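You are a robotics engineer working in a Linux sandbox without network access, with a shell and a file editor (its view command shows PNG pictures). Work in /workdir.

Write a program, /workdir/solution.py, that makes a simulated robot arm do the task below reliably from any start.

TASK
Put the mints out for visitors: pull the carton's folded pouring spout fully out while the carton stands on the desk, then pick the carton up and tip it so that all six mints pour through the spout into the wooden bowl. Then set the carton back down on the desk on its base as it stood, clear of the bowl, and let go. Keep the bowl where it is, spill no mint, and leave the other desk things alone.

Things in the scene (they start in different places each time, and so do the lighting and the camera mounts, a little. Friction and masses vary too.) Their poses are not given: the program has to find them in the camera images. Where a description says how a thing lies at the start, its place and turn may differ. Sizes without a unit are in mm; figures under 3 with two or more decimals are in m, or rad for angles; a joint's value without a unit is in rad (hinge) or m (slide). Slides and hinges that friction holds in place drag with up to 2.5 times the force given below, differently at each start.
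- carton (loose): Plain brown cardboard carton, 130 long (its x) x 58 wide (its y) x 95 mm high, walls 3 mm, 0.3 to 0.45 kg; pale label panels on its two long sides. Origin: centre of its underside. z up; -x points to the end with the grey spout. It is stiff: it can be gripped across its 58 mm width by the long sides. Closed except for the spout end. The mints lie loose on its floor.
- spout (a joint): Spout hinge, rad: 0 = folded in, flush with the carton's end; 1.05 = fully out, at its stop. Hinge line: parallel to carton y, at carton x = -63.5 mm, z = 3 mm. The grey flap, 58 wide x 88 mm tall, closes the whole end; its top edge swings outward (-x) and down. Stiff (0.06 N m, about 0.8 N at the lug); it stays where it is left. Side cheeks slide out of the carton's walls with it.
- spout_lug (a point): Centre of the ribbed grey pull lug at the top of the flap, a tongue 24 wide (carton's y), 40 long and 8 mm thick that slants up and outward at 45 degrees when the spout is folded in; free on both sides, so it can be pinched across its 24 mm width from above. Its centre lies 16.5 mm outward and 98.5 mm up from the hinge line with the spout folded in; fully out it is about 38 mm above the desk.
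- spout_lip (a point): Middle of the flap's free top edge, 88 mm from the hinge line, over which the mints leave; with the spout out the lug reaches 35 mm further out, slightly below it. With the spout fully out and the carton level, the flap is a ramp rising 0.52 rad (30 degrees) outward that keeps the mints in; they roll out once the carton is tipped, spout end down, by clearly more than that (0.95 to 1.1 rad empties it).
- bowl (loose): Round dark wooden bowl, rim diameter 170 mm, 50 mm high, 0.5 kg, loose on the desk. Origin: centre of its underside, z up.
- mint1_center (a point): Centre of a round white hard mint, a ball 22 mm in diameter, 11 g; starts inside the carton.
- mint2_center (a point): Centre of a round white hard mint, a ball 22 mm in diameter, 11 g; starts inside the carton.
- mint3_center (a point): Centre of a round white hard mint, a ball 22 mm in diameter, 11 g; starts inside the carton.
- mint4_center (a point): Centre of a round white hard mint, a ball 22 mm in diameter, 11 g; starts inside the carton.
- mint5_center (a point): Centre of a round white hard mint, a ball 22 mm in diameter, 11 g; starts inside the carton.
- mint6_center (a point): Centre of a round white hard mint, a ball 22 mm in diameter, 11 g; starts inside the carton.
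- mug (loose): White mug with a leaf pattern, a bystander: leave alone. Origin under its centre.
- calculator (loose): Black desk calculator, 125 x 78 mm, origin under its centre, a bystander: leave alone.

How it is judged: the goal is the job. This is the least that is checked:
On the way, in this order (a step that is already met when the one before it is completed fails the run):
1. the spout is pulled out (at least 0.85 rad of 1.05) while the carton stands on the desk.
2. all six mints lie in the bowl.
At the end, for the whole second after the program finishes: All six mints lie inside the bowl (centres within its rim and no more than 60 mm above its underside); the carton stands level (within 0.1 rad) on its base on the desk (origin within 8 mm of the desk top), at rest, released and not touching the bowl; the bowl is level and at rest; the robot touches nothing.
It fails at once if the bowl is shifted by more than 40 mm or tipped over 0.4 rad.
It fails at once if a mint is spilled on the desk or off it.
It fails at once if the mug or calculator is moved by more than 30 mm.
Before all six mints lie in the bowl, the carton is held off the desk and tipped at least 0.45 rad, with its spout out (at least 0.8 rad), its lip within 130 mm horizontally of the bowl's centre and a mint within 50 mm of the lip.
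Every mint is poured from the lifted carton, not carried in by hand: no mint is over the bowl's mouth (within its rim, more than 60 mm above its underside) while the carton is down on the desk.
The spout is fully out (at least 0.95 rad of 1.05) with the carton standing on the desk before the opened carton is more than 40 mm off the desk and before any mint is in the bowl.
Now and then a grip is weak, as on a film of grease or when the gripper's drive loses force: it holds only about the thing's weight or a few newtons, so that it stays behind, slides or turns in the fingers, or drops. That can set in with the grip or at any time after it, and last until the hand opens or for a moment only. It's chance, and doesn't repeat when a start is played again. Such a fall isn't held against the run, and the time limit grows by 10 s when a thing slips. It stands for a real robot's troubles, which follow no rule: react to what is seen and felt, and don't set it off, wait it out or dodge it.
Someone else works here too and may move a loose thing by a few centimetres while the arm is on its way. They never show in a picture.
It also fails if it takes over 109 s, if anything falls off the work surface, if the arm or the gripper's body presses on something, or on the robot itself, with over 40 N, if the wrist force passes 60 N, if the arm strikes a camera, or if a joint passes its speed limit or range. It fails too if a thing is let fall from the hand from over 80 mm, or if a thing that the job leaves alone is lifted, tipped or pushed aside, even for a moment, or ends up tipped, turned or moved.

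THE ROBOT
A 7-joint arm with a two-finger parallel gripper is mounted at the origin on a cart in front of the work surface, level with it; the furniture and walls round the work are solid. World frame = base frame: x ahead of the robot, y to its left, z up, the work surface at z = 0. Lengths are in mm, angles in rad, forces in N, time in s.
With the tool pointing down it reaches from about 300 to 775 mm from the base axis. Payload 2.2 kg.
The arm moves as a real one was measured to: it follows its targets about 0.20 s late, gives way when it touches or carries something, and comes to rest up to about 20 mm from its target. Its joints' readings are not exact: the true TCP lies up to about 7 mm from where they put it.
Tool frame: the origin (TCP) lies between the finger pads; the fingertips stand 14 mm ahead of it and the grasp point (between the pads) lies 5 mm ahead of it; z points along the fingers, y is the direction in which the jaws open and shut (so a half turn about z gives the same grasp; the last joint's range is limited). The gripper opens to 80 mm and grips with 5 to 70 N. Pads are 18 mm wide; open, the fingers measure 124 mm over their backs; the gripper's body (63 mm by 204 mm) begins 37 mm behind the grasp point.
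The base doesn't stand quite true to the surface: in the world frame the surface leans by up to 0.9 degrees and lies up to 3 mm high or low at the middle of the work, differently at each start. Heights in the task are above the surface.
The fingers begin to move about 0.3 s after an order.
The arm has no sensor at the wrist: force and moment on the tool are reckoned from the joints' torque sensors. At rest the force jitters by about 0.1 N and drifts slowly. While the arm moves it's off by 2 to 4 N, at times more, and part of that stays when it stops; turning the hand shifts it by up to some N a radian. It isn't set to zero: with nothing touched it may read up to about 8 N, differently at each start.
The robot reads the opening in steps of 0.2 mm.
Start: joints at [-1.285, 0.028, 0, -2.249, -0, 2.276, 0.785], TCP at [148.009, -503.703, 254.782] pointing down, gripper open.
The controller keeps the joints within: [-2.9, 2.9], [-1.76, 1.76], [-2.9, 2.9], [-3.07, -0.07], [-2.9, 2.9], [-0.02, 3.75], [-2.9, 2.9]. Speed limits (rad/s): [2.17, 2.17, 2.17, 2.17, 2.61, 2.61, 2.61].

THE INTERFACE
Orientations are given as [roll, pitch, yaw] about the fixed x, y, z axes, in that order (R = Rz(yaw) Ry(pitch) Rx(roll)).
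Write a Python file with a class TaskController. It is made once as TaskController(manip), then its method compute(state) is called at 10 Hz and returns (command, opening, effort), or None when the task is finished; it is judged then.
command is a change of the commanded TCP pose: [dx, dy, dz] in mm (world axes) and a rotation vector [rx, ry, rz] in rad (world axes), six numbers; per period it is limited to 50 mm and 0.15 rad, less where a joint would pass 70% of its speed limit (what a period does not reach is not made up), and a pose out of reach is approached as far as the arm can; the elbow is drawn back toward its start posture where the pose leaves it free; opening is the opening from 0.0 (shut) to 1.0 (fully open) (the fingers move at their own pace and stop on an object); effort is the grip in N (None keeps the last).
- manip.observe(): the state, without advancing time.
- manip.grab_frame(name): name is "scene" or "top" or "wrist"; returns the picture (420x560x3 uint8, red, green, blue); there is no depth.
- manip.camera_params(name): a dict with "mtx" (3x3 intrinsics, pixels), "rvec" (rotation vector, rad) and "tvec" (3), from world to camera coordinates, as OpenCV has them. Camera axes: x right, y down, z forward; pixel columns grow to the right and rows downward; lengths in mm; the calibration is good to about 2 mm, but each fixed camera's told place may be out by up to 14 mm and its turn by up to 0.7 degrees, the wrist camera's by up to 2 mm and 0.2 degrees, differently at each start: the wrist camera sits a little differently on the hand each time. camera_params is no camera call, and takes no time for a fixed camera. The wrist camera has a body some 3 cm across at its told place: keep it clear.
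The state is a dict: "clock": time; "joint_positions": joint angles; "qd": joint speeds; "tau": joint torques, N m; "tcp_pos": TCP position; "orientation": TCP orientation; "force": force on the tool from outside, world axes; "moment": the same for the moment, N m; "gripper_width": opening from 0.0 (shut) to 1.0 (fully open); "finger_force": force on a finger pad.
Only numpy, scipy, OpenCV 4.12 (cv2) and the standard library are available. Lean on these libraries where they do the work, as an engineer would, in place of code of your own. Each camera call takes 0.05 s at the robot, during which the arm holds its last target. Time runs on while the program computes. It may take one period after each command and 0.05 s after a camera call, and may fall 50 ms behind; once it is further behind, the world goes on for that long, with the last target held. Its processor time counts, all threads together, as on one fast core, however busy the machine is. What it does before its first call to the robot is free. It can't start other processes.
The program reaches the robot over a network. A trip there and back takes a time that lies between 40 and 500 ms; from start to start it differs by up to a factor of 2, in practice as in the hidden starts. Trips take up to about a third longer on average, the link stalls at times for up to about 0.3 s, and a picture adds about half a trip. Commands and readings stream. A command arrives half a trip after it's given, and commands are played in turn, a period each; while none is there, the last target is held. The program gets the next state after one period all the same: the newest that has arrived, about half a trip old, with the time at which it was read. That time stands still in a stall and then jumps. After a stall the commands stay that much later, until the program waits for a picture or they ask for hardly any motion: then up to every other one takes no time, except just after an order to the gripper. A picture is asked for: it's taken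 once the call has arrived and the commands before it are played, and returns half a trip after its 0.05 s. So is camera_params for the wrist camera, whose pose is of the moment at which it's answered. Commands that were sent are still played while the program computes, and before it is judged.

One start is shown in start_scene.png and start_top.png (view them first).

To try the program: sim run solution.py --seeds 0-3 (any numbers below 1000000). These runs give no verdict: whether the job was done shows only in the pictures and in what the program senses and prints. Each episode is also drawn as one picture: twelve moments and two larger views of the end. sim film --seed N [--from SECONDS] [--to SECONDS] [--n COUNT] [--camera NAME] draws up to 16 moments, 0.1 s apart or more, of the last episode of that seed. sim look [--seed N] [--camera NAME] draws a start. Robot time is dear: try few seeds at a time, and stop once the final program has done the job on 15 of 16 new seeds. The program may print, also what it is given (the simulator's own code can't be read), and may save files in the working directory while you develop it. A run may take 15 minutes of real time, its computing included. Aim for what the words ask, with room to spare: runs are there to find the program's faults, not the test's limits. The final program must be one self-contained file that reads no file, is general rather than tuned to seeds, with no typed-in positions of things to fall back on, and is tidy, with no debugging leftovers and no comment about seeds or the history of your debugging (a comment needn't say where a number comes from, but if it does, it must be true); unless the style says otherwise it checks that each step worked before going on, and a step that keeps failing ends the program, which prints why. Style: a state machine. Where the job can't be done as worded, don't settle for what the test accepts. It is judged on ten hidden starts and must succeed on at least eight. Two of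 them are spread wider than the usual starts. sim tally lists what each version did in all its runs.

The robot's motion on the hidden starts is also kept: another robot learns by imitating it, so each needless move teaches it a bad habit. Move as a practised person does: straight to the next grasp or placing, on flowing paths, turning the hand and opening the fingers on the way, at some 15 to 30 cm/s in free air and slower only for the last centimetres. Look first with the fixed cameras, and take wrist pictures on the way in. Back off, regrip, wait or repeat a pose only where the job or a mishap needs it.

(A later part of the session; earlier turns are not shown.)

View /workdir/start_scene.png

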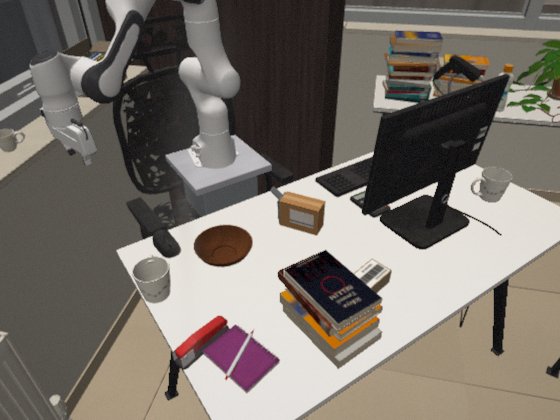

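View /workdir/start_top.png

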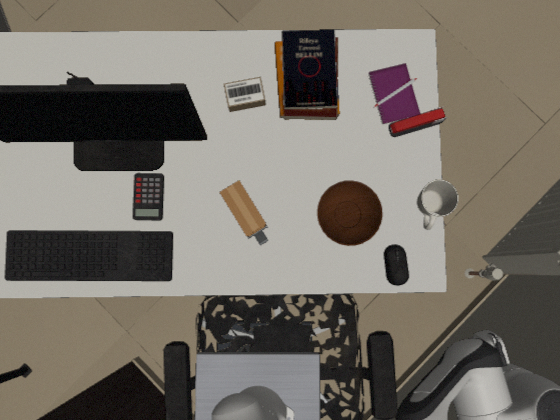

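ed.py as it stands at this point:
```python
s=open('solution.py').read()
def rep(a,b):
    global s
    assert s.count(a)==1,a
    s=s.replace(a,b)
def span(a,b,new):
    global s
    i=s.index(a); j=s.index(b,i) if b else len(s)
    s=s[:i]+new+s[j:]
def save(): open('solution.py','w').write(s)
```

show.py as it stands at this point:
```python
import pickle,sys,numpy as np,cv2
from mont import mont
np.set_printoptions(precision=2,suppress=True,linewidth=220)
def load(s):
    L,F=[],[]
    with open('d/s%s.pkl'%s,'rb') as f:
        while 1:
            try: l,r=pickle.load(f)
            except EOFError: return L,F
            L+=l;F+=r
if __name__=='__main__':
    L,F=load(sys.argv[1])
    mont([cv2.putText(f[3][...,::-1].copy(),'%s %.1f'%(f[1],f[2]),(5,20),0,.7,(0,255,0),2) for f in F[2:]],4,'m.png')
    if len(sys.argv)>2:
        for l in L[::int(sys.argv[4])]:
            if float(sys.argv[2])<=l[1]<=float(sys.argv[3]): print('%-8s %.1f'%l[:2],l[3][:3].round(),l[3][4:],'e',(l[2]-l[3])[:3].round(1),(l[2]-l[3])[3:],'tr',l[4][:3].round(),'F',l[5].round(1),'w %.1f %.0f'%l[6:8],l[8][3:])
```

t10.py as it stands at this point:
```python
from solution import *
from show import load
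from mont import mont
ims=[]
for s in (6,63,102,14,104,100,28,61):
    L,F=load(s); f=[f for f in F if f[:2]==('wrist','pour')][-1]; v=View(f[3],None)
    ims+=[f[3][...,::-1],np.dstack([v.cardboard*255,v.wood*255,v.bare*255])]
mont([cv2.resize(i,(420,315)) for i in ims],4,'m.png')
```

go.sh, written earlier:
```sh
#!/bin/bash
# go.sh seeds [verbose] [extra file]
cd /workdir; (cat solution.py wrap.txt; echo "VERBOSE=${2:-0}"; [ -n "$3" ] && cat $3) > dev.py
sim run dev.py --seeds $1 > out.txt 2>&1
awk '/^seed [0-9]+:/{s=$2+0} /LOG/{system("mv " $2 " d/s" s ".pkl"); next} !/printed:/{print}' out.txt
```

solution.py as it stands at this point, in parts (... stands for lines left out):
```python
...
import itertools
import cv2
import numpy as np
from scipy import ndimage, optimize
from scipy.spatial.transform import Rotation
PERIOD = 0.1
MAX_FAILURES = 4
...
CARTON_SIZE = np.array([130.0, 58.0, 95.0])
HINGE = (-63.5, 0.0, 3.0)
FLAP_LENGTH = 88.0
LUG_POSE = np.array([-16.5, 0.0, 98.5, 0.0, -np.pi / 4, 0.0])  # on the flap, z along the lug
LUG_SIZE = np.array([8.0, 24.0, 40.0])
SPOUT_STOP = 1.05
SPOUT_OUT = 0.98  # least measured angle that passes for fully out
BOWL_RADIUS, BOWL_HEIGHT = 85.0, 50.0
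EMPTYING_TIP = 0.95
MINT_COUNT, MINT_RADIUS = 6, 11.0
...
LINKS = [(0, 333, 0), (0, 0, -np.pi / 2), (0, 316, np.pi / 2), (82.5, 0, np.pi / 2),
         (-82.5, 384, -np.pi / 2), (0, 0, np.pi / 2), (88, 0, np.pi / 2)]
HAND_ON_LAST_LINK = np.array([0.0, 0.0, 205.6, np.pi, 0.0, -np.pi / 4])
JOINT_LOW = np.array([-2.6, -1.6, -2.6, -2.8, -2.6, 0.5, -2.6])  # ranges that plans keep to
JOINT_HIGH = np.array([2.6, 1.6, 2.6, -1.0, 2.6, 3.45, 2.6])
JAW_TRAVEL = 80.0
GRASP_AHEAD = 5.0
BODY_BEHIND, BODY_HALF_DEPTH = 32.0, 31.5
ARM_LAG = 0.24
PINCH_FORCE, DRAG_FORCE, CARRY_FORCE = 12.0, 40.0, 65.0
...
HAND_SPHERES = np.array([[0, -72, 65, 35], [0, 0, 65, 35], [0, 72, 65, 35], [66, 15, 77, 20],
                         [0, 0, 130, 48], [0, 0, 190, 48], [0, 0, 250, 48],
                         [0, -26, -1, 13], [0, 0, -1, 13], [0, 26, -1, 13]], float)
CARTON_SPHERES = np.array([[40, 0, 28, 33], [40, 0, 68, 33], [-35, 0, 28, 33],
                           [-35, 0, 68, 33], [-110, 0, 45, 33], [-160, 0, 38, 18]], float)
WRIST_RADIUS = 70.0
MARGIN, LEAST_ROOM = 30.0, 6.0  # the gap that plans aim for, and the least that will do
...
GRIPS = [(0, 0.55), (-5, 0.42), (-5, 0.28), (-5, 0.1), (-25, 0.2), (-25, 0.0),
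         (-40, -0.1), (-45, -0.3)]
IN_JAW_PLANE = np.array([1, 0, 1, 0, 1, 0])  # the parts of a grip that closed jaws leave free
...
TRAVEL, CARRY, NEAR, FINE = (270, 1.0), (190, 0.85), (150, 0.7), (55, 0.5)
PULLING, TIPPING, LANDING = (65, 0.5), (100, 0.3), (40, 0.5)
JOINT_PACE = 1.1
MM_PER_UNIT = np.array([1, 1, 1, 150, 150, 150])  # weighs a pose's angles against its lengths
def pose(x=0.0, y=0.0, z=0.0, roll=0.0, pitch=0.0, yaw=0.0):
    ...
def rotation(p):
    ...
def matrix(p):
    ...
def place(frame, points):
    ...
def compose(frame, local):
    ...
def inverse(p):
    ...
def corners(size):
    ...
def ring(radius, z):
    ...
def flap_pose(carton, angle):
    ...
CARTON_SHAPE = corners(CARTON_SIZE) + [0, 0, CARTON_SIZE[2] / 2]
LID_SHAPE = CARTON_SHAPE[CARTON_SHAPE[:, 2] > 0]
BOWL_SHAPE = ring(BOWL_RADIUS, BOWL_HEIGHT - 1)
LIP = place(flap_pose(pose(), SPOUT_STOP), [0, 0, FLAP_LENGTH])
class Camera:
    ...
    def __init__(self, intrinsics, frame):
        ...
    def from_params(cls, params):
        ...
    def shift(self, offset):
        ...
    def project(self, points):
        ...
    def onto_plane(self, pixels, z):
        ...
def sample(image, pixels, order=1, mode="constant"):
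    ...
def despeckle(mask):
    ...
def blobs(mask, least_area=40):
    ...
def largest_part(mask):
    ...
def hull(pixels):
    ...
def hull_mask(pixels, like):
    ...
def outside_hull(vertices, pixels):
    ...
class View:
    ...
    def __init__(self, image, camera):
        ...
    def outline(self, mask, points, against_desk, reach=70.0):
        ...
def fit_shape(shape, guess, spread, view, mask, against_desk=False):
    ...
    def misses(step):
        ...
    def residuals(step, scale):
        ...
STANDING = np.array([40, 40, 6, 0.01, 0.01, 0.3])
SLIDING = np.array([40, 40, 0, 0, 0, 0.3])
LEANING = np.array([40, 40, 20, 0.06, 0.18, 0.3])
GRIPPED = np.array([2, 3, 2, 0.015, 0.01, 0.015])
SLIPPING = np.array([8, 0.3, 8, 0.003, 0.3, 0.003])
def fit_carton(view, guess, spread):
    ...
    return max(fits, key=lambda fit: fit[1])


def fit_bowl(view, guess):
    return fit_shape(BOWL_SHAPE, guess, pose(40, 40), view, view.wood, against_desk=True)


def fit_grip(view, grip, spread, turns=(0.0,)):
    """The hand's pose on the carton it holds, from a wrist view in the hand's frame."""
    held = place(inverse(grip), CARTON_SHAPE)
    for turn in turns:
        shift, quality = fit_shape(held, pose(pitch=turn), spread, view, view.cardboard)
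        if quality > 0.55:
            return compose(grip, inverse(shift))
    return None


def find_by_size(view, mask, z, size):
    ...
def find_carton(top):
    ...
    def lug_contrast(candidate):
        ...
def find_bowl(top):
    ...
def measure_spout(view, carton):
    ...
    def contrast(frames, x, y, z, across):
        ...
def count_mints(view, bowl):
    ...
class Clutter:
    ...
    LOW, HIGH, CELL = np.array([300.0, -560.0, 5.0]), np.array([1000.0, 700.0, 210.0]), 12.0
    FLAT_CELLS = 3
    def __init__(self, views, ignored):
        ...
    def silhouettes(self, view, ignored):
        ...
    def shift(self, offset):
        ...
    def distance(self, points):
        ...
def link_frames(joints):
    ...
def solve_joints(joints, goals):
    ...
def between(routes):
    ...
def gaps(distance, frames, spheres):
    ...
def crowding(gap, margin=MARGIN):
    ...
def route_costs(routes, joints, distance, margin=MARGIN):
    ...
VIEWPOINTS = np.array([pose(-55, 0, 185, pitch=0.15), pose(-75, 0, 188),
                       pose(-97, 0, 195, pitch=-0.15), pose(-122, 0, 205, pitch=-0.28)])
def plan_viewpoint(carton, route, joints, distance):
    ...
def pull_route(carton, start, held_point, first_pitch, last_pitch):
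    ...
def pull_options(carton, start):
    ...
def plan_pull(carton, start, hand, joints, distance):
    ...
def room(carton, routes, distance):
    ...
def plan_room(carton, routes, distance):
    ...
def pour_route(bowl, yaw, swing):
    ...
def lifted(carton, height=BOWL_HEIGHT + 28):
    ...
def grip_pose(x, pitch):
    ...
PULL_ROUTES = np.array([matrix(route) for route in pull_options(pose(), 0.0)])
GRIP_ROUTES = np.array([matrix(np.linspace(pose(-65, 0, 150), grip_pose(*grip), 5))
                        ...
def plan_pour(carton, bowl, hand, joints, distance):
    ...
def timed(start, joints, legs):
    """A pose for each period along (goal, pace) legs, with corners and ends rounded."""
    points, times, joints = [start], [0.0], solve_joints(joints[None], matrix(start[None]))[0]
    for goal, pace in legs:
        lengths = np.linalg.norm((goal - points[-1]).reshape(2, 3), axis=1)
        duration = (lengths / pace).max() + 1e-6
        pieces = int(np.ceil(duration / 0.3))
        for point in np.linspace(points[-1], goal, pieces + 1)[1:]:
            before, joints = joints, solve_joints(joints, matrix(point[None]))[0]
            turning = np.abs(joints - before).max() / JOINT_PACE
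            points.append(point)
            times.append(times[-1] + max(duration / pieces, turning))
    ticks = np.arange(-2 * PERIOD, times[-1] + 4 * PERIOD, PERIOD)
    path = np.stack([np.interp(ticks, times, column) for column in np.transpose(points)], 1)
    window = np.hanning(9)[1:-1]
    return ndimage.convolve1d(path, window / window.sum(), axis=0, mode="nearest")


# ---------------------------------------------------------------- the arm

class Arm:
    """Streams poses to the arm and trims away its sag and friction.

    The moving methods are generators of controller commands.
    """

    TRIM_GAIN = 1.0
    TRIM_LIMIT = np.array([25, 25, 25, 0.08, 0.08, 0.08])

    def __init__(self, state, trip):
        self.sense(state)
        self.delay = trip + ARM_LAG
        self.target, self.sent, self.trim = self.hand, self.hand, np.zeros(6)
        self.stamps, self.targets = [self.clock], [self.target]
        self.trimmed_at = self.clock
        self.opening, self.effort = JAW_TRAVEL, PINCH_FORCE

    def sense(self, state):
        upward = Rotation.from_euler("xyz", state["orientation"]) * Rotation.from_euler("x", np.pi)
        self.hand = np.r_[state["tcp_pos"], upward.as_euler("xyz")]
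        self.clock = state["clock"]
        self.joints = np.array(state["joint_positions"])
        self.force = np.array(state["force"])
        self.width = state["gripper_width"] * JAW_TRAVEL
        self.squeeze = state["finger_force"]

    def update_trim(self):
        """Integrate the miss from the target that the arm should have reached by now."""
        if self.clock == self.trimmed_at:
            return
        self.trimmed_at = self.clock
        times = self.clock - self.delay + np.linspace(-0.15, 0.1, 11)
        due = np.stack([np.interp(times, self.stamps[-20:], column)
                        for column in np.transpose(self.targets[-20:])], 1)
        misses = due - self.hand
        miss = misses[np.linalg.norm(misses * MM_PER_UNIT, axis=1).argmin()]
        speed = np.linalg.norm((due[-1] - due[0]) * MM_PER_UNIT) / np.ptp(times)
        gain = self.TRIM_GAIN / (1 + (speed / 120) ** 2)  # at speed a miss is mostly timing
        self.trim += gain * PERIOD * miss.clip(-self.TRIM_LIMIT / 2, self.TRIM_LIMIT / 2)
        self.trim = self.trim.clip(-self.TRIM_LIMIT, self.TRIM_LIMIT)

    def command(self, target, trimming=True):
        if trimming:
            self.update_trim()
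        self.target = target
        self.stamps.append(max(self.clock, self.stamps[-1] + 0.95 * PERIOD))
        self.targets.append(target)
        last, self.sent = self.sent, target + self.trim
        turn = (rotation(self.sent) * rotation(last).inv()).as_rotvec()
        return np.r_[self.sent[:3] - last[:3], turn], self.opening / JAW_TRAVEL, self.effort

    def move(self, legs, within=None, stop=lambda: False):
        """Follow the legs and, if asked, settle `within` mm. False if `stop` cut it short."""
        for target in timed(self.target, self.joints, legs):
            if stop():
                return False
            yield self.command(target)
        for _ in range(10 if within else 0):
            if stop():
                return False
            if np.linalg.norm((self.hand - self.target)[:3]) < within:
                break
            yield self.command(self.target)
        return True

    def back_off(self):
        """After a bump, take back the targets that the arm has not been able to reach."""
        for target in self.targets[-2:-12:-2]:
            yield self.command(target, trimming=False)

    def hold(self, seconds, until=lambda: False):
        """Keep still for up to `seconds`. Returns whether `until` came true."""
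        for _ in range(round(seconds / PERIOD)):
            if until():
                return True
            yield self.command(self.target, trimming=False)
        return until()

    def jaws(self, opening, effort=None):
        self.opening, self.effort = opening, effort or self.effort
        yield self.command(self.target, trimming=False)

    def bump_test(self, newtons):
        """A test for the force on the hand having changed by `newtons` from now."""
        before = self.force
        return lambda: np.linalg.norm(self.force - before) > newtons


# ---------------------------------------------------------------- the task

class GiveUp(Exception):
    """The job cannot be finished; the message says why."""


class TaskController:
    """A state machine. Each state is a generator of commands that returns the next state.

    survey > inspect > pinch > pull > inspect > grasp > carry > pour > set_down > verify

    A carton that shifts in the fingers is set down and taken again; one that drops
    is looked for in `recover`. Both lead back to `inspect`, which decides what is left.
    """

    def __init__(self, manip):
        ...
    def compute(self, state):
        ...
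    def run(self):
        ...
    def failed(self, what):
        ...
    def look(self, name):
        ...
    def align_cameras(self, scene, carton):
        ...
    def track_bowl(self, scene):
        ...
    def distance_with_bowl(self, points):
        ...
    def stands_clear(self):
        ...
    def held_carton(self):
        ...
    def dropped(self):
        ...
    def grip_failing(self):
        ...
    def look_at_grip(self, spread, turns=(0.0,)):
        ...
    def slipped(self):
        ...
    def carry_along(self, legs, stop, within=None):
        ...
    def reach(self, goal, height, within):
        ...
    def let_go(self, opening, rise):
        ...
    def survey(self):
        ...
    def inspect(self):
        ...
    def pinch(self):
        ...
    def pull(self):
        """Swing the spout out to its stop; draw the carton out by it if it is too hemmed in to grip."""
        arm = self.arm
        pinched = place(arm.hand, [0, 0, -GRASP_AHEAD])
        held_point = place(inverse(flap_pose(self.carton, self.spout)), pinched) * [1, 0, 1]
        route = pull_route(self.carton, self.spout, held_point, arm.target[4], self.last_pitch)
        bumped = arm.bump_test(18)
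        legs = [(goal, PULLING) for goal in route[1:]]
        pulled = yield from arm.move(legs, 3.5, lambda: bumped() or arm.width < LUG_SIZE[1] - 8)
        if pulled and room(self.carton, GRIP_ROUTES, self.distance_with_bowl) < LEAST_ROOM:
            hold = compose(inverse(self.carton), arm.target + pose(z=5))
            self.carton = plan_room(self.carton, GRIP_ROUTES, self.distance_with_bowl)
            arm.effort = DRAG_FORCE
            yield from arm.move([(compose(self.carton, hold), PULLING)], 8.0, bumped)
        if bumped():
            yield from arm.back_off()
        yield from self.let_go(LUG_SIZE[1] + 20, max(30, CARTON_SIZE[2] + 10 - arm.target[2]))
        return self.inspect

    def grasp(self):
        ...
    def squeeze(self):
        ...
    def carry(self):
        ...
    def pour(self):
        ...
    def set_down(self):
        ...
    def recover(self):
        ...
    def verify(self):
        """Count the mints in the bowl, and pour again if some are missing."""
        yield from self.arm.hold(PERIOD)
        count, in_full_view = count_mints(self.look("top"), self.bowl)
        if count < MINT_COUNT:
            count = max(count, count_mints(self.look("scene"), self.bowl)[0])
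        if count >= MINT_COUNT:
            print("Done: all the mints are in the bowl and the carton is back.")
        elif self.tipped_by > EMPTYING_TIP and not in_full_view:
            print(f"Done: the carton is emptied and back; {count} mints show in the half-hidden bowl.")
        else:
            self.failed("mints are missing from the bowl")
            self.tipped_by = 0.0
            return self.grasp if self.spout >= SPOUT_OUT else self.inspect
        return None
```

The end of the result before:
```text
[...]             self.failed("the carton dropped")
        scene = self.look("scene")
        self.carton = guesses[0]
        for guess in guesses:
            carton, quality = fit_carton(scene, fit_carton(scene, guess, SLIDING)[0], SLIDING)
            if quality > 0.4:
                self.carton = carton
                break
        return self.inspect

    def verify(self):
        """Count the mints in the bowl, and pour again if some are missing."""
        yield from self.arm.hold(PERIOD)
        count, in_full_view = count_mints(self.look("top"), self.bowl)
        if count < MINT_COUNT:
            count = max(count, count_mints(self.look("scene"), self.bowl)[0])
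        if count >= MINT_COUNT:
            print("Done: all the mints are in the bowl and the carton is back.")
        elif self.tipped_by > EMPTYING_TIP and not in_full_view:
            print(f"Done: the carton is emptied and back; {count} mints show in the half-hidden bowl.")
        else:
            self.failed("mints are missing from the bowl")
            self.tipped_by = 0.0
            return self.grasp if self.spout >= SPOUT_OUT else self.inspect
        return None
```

```bash
cd /workdir && cat > e.py <<'EOF'
from ed import *
rep('''    held = place(inverse(grip), CARTON_SHAPE)
    for turn in turns:
        shift, quality = fit_shape(held, pose(pitch=turn), spread, view, view.cardboard)
''','''    held = place(inverse(grip), CARTON_SHAPE)
    broad = cv2.morphologyEx(view.cardboard, cv2.MORPH_OPEN, np.ones((15, 15), np.uint8))
    nearest = largest_part(broad > 0).astype(np.uint8)  # leaves out brown things on the desk
    for turn in turns:
        shift, quality = fit_shape(held, pose(pitch=turn), spread, view, nearest)
''')
rep('''"""Swing the spout out to its stop; draw the carton out by it if it is too hemmed in to grip."""''','''"""Swing the spout out to its stop. Draw a carton too hemmed in to grip out by its lug."""''')
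rep('''print(f"Done: the carton is emptied and back; {count} mints show in the half-hidden bowl.")''','''print(f"Done: the carton is emptied and back; the partly hidden bowl shows {count}.")''')
rep('''    survey > inspect > pinch > pull > inspect > grasp > carry > pour > set_down > verify
''','''    survey > inspect > pinch > pull > inspect > grasp > squeeze > carry > pour > set_down
    > inspect > verify
''')
rep('''        if scene:
''','''        if scene is not None:
''')
save()
EOF
python3 e.py; awk 'length>100' solution.py; cat t5.py; python3 t5.py 6 5 4 21 | grep -v -e scene -e top; cat go.sh wrap.txt inj.txt
```

```text
from solution import *
import solution,sys,time
from show import load
o=solution.fit_shape
def f2(*a,**k):
    r=o(*a,**k); Q.append(round(float(r[1]),2)); return r
solution.fit_shape=f2
for s in sys.argv[1:]:
    L,F=load(s)
    for n,st,t,im,K,fr,hand,c,b,g in F:
        Q=[];t0=time.process_time()
        if n=='wrist' and st in('squeeze','carry','pour','set_down'):
            v=View(im,Camera(K,matrix(inverse(hand))@fr))
            r=fit_grip(v,compose(inverse(c),hand)*[1,0,1,0,1,0],GRIPPED) if st=='squeeze' else fit_grip(v,G,SLIPPING,(0,.35,-.35,.7))
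            if r is not None: G=r
            print(s,st,t,r,Q,'%.2f'%(time.process_time()-t0))
            if st=='pour':
                for d in (pose(3,0,10,0,.3),pose(-5,0,-12,0,.6),pose(0,0,-5,0,-.25)): Q=[];print('      off',fit_grip(v,G+d,SLIPPING,(0,.35,-.35,.7)),Q)
        elif n!='wrist' and b is not None:
            v=View(im,Camera(K,fr)); r=fit_bowl(v,b); r2=fit_bowl(v,b+pose(25,25)); r3=fit_bowl(v,b+pose(-35,10)); print(s,n,st,t,(r[0]-b)[:2],(r2[0]-b)[:2],(r3[0]-b)[:2],Q,count_mints(v,b))
6 squeeze 16.875 [-0.74  1.35 70.56 -0.    0.08  0.01] [0.61] 0.08
6 carry 20.7917 [-1.76  0.6  68.95 -0.    0.11 -0.  ] [1.0] 0.05
6 pour 23.15 None [0.0, 0.0, 0.0, 0.0] 0.26
      off None [0.0, 0.0, 0.0, 0.0]
      off None [0.0, 0.0, 0.0, 0.0]
      off None [0.0, 0.0, 0.0, 0.0]
6 squeeze 30.9167 [-25.57   1.3   68.45  -0.     0.01  -0.01] [1.0] 0.05
6 squeeze 53.5167 [-24.83   1.3   67.54  -0.     0.01  -0.03] [1.0] 0.05
6 carry 56.925 [-24.8    1.29  67.88  -0.     0.    -0.03] [1.0] 0.04
6 pour 61.3 [-24.8    1.29  67.79  -0.     0.    -0.03] [0.95] 0.04
      off [-22.74   1.36  68.05  -0.     0.    -0.03] [0.95]
      off [-40.93   1.55  49.88  -0.     0.66  -0.03] [0.95]
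      off [-24.33   1.26  67.65  -0.     0.    -0.03] [0.95]
5 squeeze 15.6583 [ 5.87  0.55 81.41  0.01  0.41  0.01] [1.0] 0.04
5 carry 18.9417 [ 5.82  0.67 81.42  0.01  0.41  0.01] [1.0] 0.05
5 pour 23.2083 [ 4.27  0.8  84.54  0.01 -0.17 -0.  ] [0.93] 0.06
      off [ 4.27  0.83 84.53  0.01 -0.17 -0.  ] [0.95]
      off [ 4.27  0.83 84.55  0.01 -0.17 -0.  ] [0.95]
      off [ 4.27  0.81 84.55  0.01 -0.17 -0.  ] [0.94]
4 squeeze 16.3 [-2.21  0.6  73.04  0.    0.08  0.  ] [0.69] 0.07
4 carry 18.8917 None [0.0, 0.0, 0.0, 0.0] 0.27
4 squeeze 28.5167 [-5.36 -0.39 71.79 -0.    0.09  0.  ] [0.89] 0.06
4 set_down 32.2083 [-5.32 -0.58 70.81 -0.    0.09 -0.  ] [0.93] 0.05
4 squeeze 49.6 [-1.82  0.84 72.57 -0.    0.08  0.01] [0.71] 0.07
4 carry 52.8917 [-2.9   0.79 72.7  -0.    0.07  0.01] [0.66] 0.07
4 pour 57.1833 [-2.55 -0.04 70.86 -0.    0.11  0.  ] [1.0] 0.04
      off [-2.58 -0.18 70.17 -0.    0.11 -0.  ] [1.0]
      off [-2.59 -0.19 70.03 -0.    0.11 -0.  ] [0.0, 1.0]
      off [-2.59 -0.19 70.11 -0.01  0.11 -0.  ] [1.0]
21 squeeze 16.0333 [-2.57 -0.21 69.81  0.01  0.11 -0.01] [0.88] 0.05
21 carry 19.9333 [-2.87 -0.33 69.47  0.01  0.07  0.  ] [0.8] 0.07
21 pour 23.8417 None [0.0, 0.0, 0.0, 0.0] 0.25
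      off None [0.0, 0.0, 0.0, 0.0]
      off None [0.0, 0.0, 0.0, 0.0]
      off None [0.0, 0.0, 0.0, 0.0]
21 squeeze 31.7583 [-38.6   -0.35  80.6    0.01  -0.1    0.05] [0.81] 0.05
#!/bin/bash
# go.sh seeds [verbose] [extra file]
cd /workdir; (cat solution.py wrap.txt; echo "VERBOSE=${2:-0}"; [ -n "$3" ] && cat $3) > dev.py
sim run dev.py --seeds $1 > out.txt 2>&1
awk '/^seed [0-9]+:/{s=$2+0} /LOG/{system("mv " $2 " d/s" s ".pkl"); next} !/printed:/{print}' out.txt

import pickle, time
np.set_printoptions(precision=2, suppress=True, linewidth=200)
_Base = TaskController
_fit = fit_shape
def fit_shape(shape, guess, spread, view, mask, **k):
    p, q = _fit(shape, guess, spread, view, mask, **k)
    if VERBOSE: print('     fit', len(shape), int(view.camera.intrinsics[0,0]), p, 'd', (p-guess)[[0,1,2,4,5]], '%.2f' % q)
    return p, q
class _M:
    def __init__(s, m): s.m = m
    def __getattr__(s, n): return getattr(s.m, n)
    def grab_frame(s, n):
        s.last = s.m.grab_frame(n); return s.last
class TaskController(_Base):
    def __init__(s, m):
        s.log, s.fr, s.name = [], [], 'survey'
        super().__init__(_M(m))
    def look(s, n):
        v = super().look(n); s.fr.append((n, s.name, s.arm.clock, s.manip.last, v.camera.intrinsics, v.camera.frame.copy(), s.arm.hand, s.carton, None if s.bowl is None else s.bowl.copy(), s.grip)); return v
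    def compute(s, st):
        r = super().compute(st)
        r = INJECT(s, r)
        a = s.arm
        s.log.append((s.name, a.clock, a.hand, a.target, a.trim.copy(), a.force, a.width, a.squeeze, a.joints, np.array(st['moment'])))
        if r is None or len(s.log) % 40 == 0 and SAVE_OFTEN:
            s.fn = getattr(s, 'fn', '/workdir/d/r_%d.pkl' % time.time_ns())
            with open(s.fn, 'ab') as f: pickle.dump((s.log[getattr(s,'nl',0):], s.fr), f)
            if not hasattr(s,'nl'): print('LOG', s.fn)
            s.nl = len(s.log); s.fr = []
        return r
def _w(n):
    def f(s):
        s.name = n; t = s.arm.clock
        r = yield from getattr(_Base, n)(s)
        x = {'inspect': lambda: 'carton %s spout %.3f' % (s.carton, s.spout), "squeeze": lambda: 'grip %s heading %s bowl %s' % (s.grip, s.heading, s.bowl[:3]), 'pinch': lambda: 'pitch %.2f %s' % (s.arm.target[4], s.last_pitch)}.get(n, lambda: '')()
        print('%5.1f %-8s w %.1f %s' % (s.arm.clock, n, s.arm.width, x))
        return r
    return f
for _n in 'inspect pinch pull grasp squeeze carry pour set_down recover verify'.split(): setattr(TaskController, _n, _w(_n))
SAVE_OFTEN = True
def INJECT(s, r): return r
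_S={'n':0,'done':False}
_sense=Arm.sense
def _s2(a,st):
    _sense(a,st)
    if _S.get('on') and a.opening==0: a.squeeze=65.
Arm.sense=_s2
def INJECT(s,r):
    if r is None or _S['done']: return r
    if 'k' not in _S: _S['k']=min(CASES,key=lambda c:np.hypot(c[0]-s.carton[0],c[1]-s.carton[1]))
    _,_,state,n,mode=_S['k']
    if s.name==state: _S['n']+=1
    if _S['n']>=n:
        if not _S.get('on'): print('INJECT',mode,s.arm.clock); _S['on']=1; _S['t']=0
        _S['t']+=1
        if s.arm.opening>0 or (mode=='drop' and _S['t']>3): _S['done']=True; _S['on']=0; return r
        return (r[0],0.,5.) if mode=='weak' else (r[0],.76,r[2])
    return r
CASES=[(591,55,'carry',17,'drop'),(639,-273,'pour',3,'weak'),(549,104,'pour',14,'drop'),(520,-101,'pour',30,'drop')]
```

```bash
cd /workdir && cat > t10.py <<'EOF'
from solution import *
from show import load
rows=[]
for s,sts in (('6',('squeeze','carry','pour')),('4',('squeeze',))):
    L,F=load(s); done=set()
    for n,st,t,im,K,fr,hand,c,b,g in F:
        if n=='wrist' and st in sts and st not in done:
            done.add(st)
            v=View(im,Camera(K,matrix(inverse(hand))@fr))
            held=place(inverse(g),CARTON_SHAPE)
            o=im.copy(); cv2.polylines(o,[hull(v.camera.project(held)).astype(np.int32)],1,(255,0,0),1)
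            broad = cv2.morphologyEx(v.cardboard, cv2.MORPH_OPEN, np.ones((15, 15), np.uint8))
            m=largest_part(broad>0).astype(np.uint8)
            for p in v.outline(m,held,False): cv2.circle(o,tuple(int(x) for x in p),1,(0,255,0),-1)
            rows.append(np.vstack([o,np.dstack([v.cardboard*120+m*120]*3)]))
            print(s,st,t,g)
cv2.imwrite('m.png',np.hstack(rows)[...,::-1])
EOF
python3 t10.py
```

View /workdir/m.png

```text
6 squeeze 16.875 [-3.75  0.   70.26  0.    0.11 -0.  ]
6 carry 20.7917 [-1.73  0.61 68.45 -0.    0.11 -0.  ]
6 pour 23.15 [-1.8   0.51 68.39 -0.    0.11 -0.  ]
4 squeeze 16.3 [-5.06  0.   72.84  0.    0.11 -0.  ]
```

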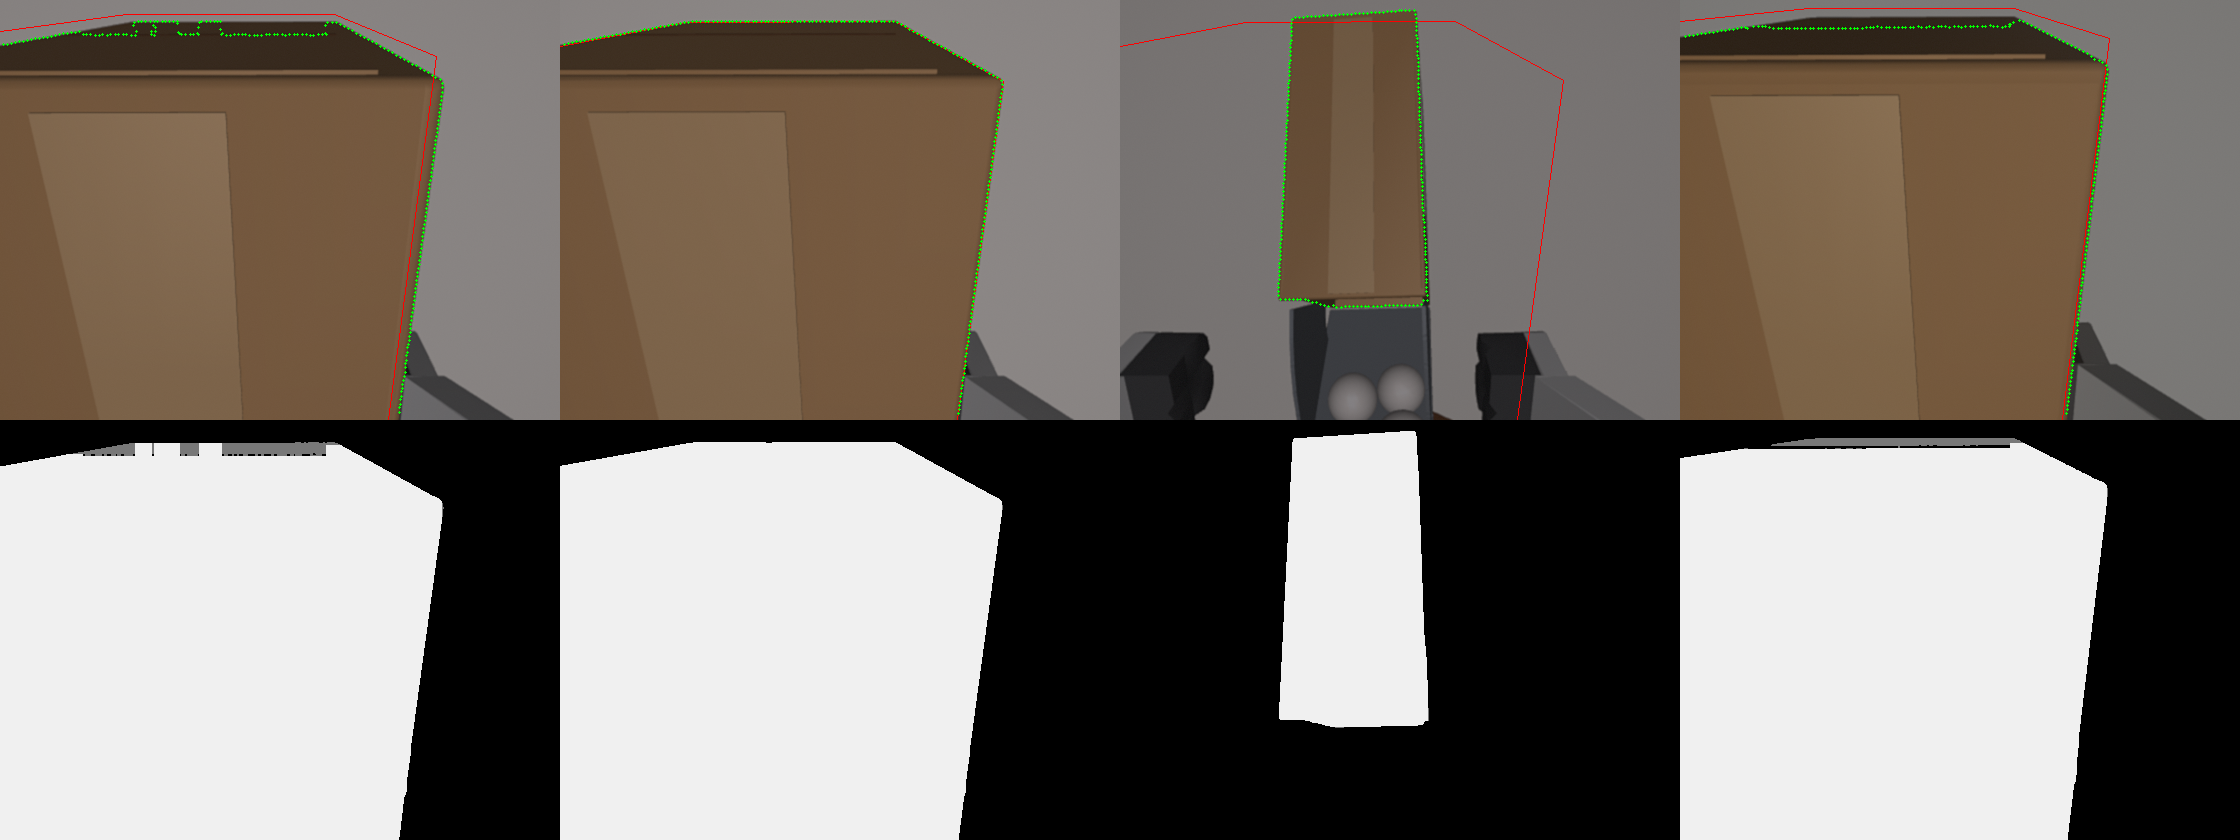

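```bash
cd /workdir && cat > e.py <<'EOF'
from ed import *
rep('''    broad = cv2.morphologyEx(view.cardboard, cv2.MORPH_OPEN, np.ones((15, 15), np.uint8))
''','''    whole = cv2.morphologyEx(view.cardboard, cv2.MORPH_CLOSE, np.ones((5, 5), np.uint8))
    broad = cv2.morphologyEx(whole, cv2.MORPH_OPEN, np.ones((21, 21), np.uint8))
''')
save()
EOF
python3 e.py; grep -n "def fit_grip" -A14 solution.py
cat > t11.py <<'EOF'
from solution import *
import solution,glob,re
from show import load
for f in sorted(glob.glob('d/s*.pkl')):
    s=re.findall(r's(\d+)\.pkl',f)
    if not s: continue
    try: L,F=load(s[0])
    except Exception as e: continue
    out=[]
    for x in F:
        if len(x)!=10: break
        n,st,t,im,K,fr,hand,c,b,g=x
        if n=='wrist' and st in('squeeze','grasp','carry','pour','set_down') and g is not None:
            v=View(im,Camera(K,matrix(inverse(hand))@fr)); held=place(inverse(g),CARTON_SHAPE)
            sp=GRIPPED if st in('squeeze','grasp') else SLIPPING
            whole = cv2.morphologyEx(v.cardboard, cv2.MORPH_CLOSE, np.ones((5, 5), np.uint8))
            m=largest_part(cv2.morphologyEx(whole, cv2.MORPH_OPEN, np.ones((21, 21), np.uint8))>0).astype(np.uint8)
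            out.append('%s %.2f>%.2f'%(st[:2],fit_shape(held,pose(),sp,v,v.cardboard)[1],fit_shape(held,pose(),sp,v,m)[1]))
    print(s[0],' | '.join(out))
EOF
python3 t11.py
```

```text
263:def fit_grip(view, grip, spread, turns=(0.0,)):
264-    """The hand's pose on the carton it holds, from a wrist view in the hand's frame."""
265-    held = place(inverse(grip), CARTON_SHAPE)
266-    whole = cv2.morphologyEx(view.cardboard, cv2.MORPH_CLOSE, np.ones((5, 5), np.uint8))
267-    broad = cv2.morphologyEx(whole, cv2.MORPH_OPEN, np.ones((21, 21), np.uint8))
268-    nearest = largest_part(broad > 0).astype(np.uint8)  # leaves out brown things on the desk
269-    for turn in turns:
270-        shift, quality = fit_shape(held, pose(pitch=turn), spread, view, nearest)
271-        if quality > 0.55:
272-            return compose(grip, inverse(shift))
273-    return None
274-
275-
276-def find_by_size(view, mask, z, size):
277-    """Pose on the desk of the blob whose footprint at height z best matches `size`."""
0 ca 1.00>0.99 | po 0.78>0.99 | gr 0.00>0.00 | gr 0.99>0.99 | ca 0.99>1.00 | po 0.79>0.98
1 ca 1.00>0.99 | po 1.00>0.99
100 gr 1.00>1.00 | gr 0.94>0.98 | ca 0.99>0.99 | po 0.80>0.92
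101 gr 1.00>0.97 | ca 1.00>0.98 | po 1.00>1.00
102 gr 1.00>1.00 | gr 1.00>1.00 | ca 1.00>1.00 | po 1.00>1.00
103 gr 1.00>0.97 | gr 1.00>0.97 | ca 1.00>0.98 | po 1.00>1.00
104 gr 1.00>0.99 | ca 1.00>0.98 | po 1.00>1.00
14 gr 1.00>0.99 | ca 1.00>1.00 | po 0.90>0.91
2 ca 1.00>0.98 | po 1.00>0.99
21 sq 1.00>1.00 | ca 0.99>1.00 | po 0.00>0.00 | sq 0.82>0.82
28 gr 1.00>1.00 | ca 1.00>1.00 | po 1.00>1.00
3 ca 0.99>1.00 | po 1.00>0.99
35 gr 1.00>0.99 | gr 1.00>1.00 | ca 1.00>0.99 | po 1.00>0.99
37 gr 1.00>0.98 | ca 1.00>0.99 | po 1.00>1.00
4 sq 0.86>0.97 | ca 0.00>0.00 | sq 0.80>0.88 | se 0.85>0.87 | sq 0.87>0.98 | ca 0.98>0.99 | po 0.85>1.00
5 sq 1.00>0.99 | ca 1.00>0.99 | po 0.93>0.93
6 sq 1.00>0.99 | ca 1.00>1.00 | po 0.00>0.00 | sq 1.00>1.00 | sq 1.00>1.00 | ca 0.98>1.00 | po 0.06>1.00
61 gr 0.90>0.87 | ca 0.91>0.87 | po 1.00>1.00
63 gr 1.00>1.00 | ca 1.00>1.00 | po 0.98>0.98
82 gr 1.00>0.99 | gr 1.00>0.99 | ca 1.00>0.98 | po 1.00>1.00
```

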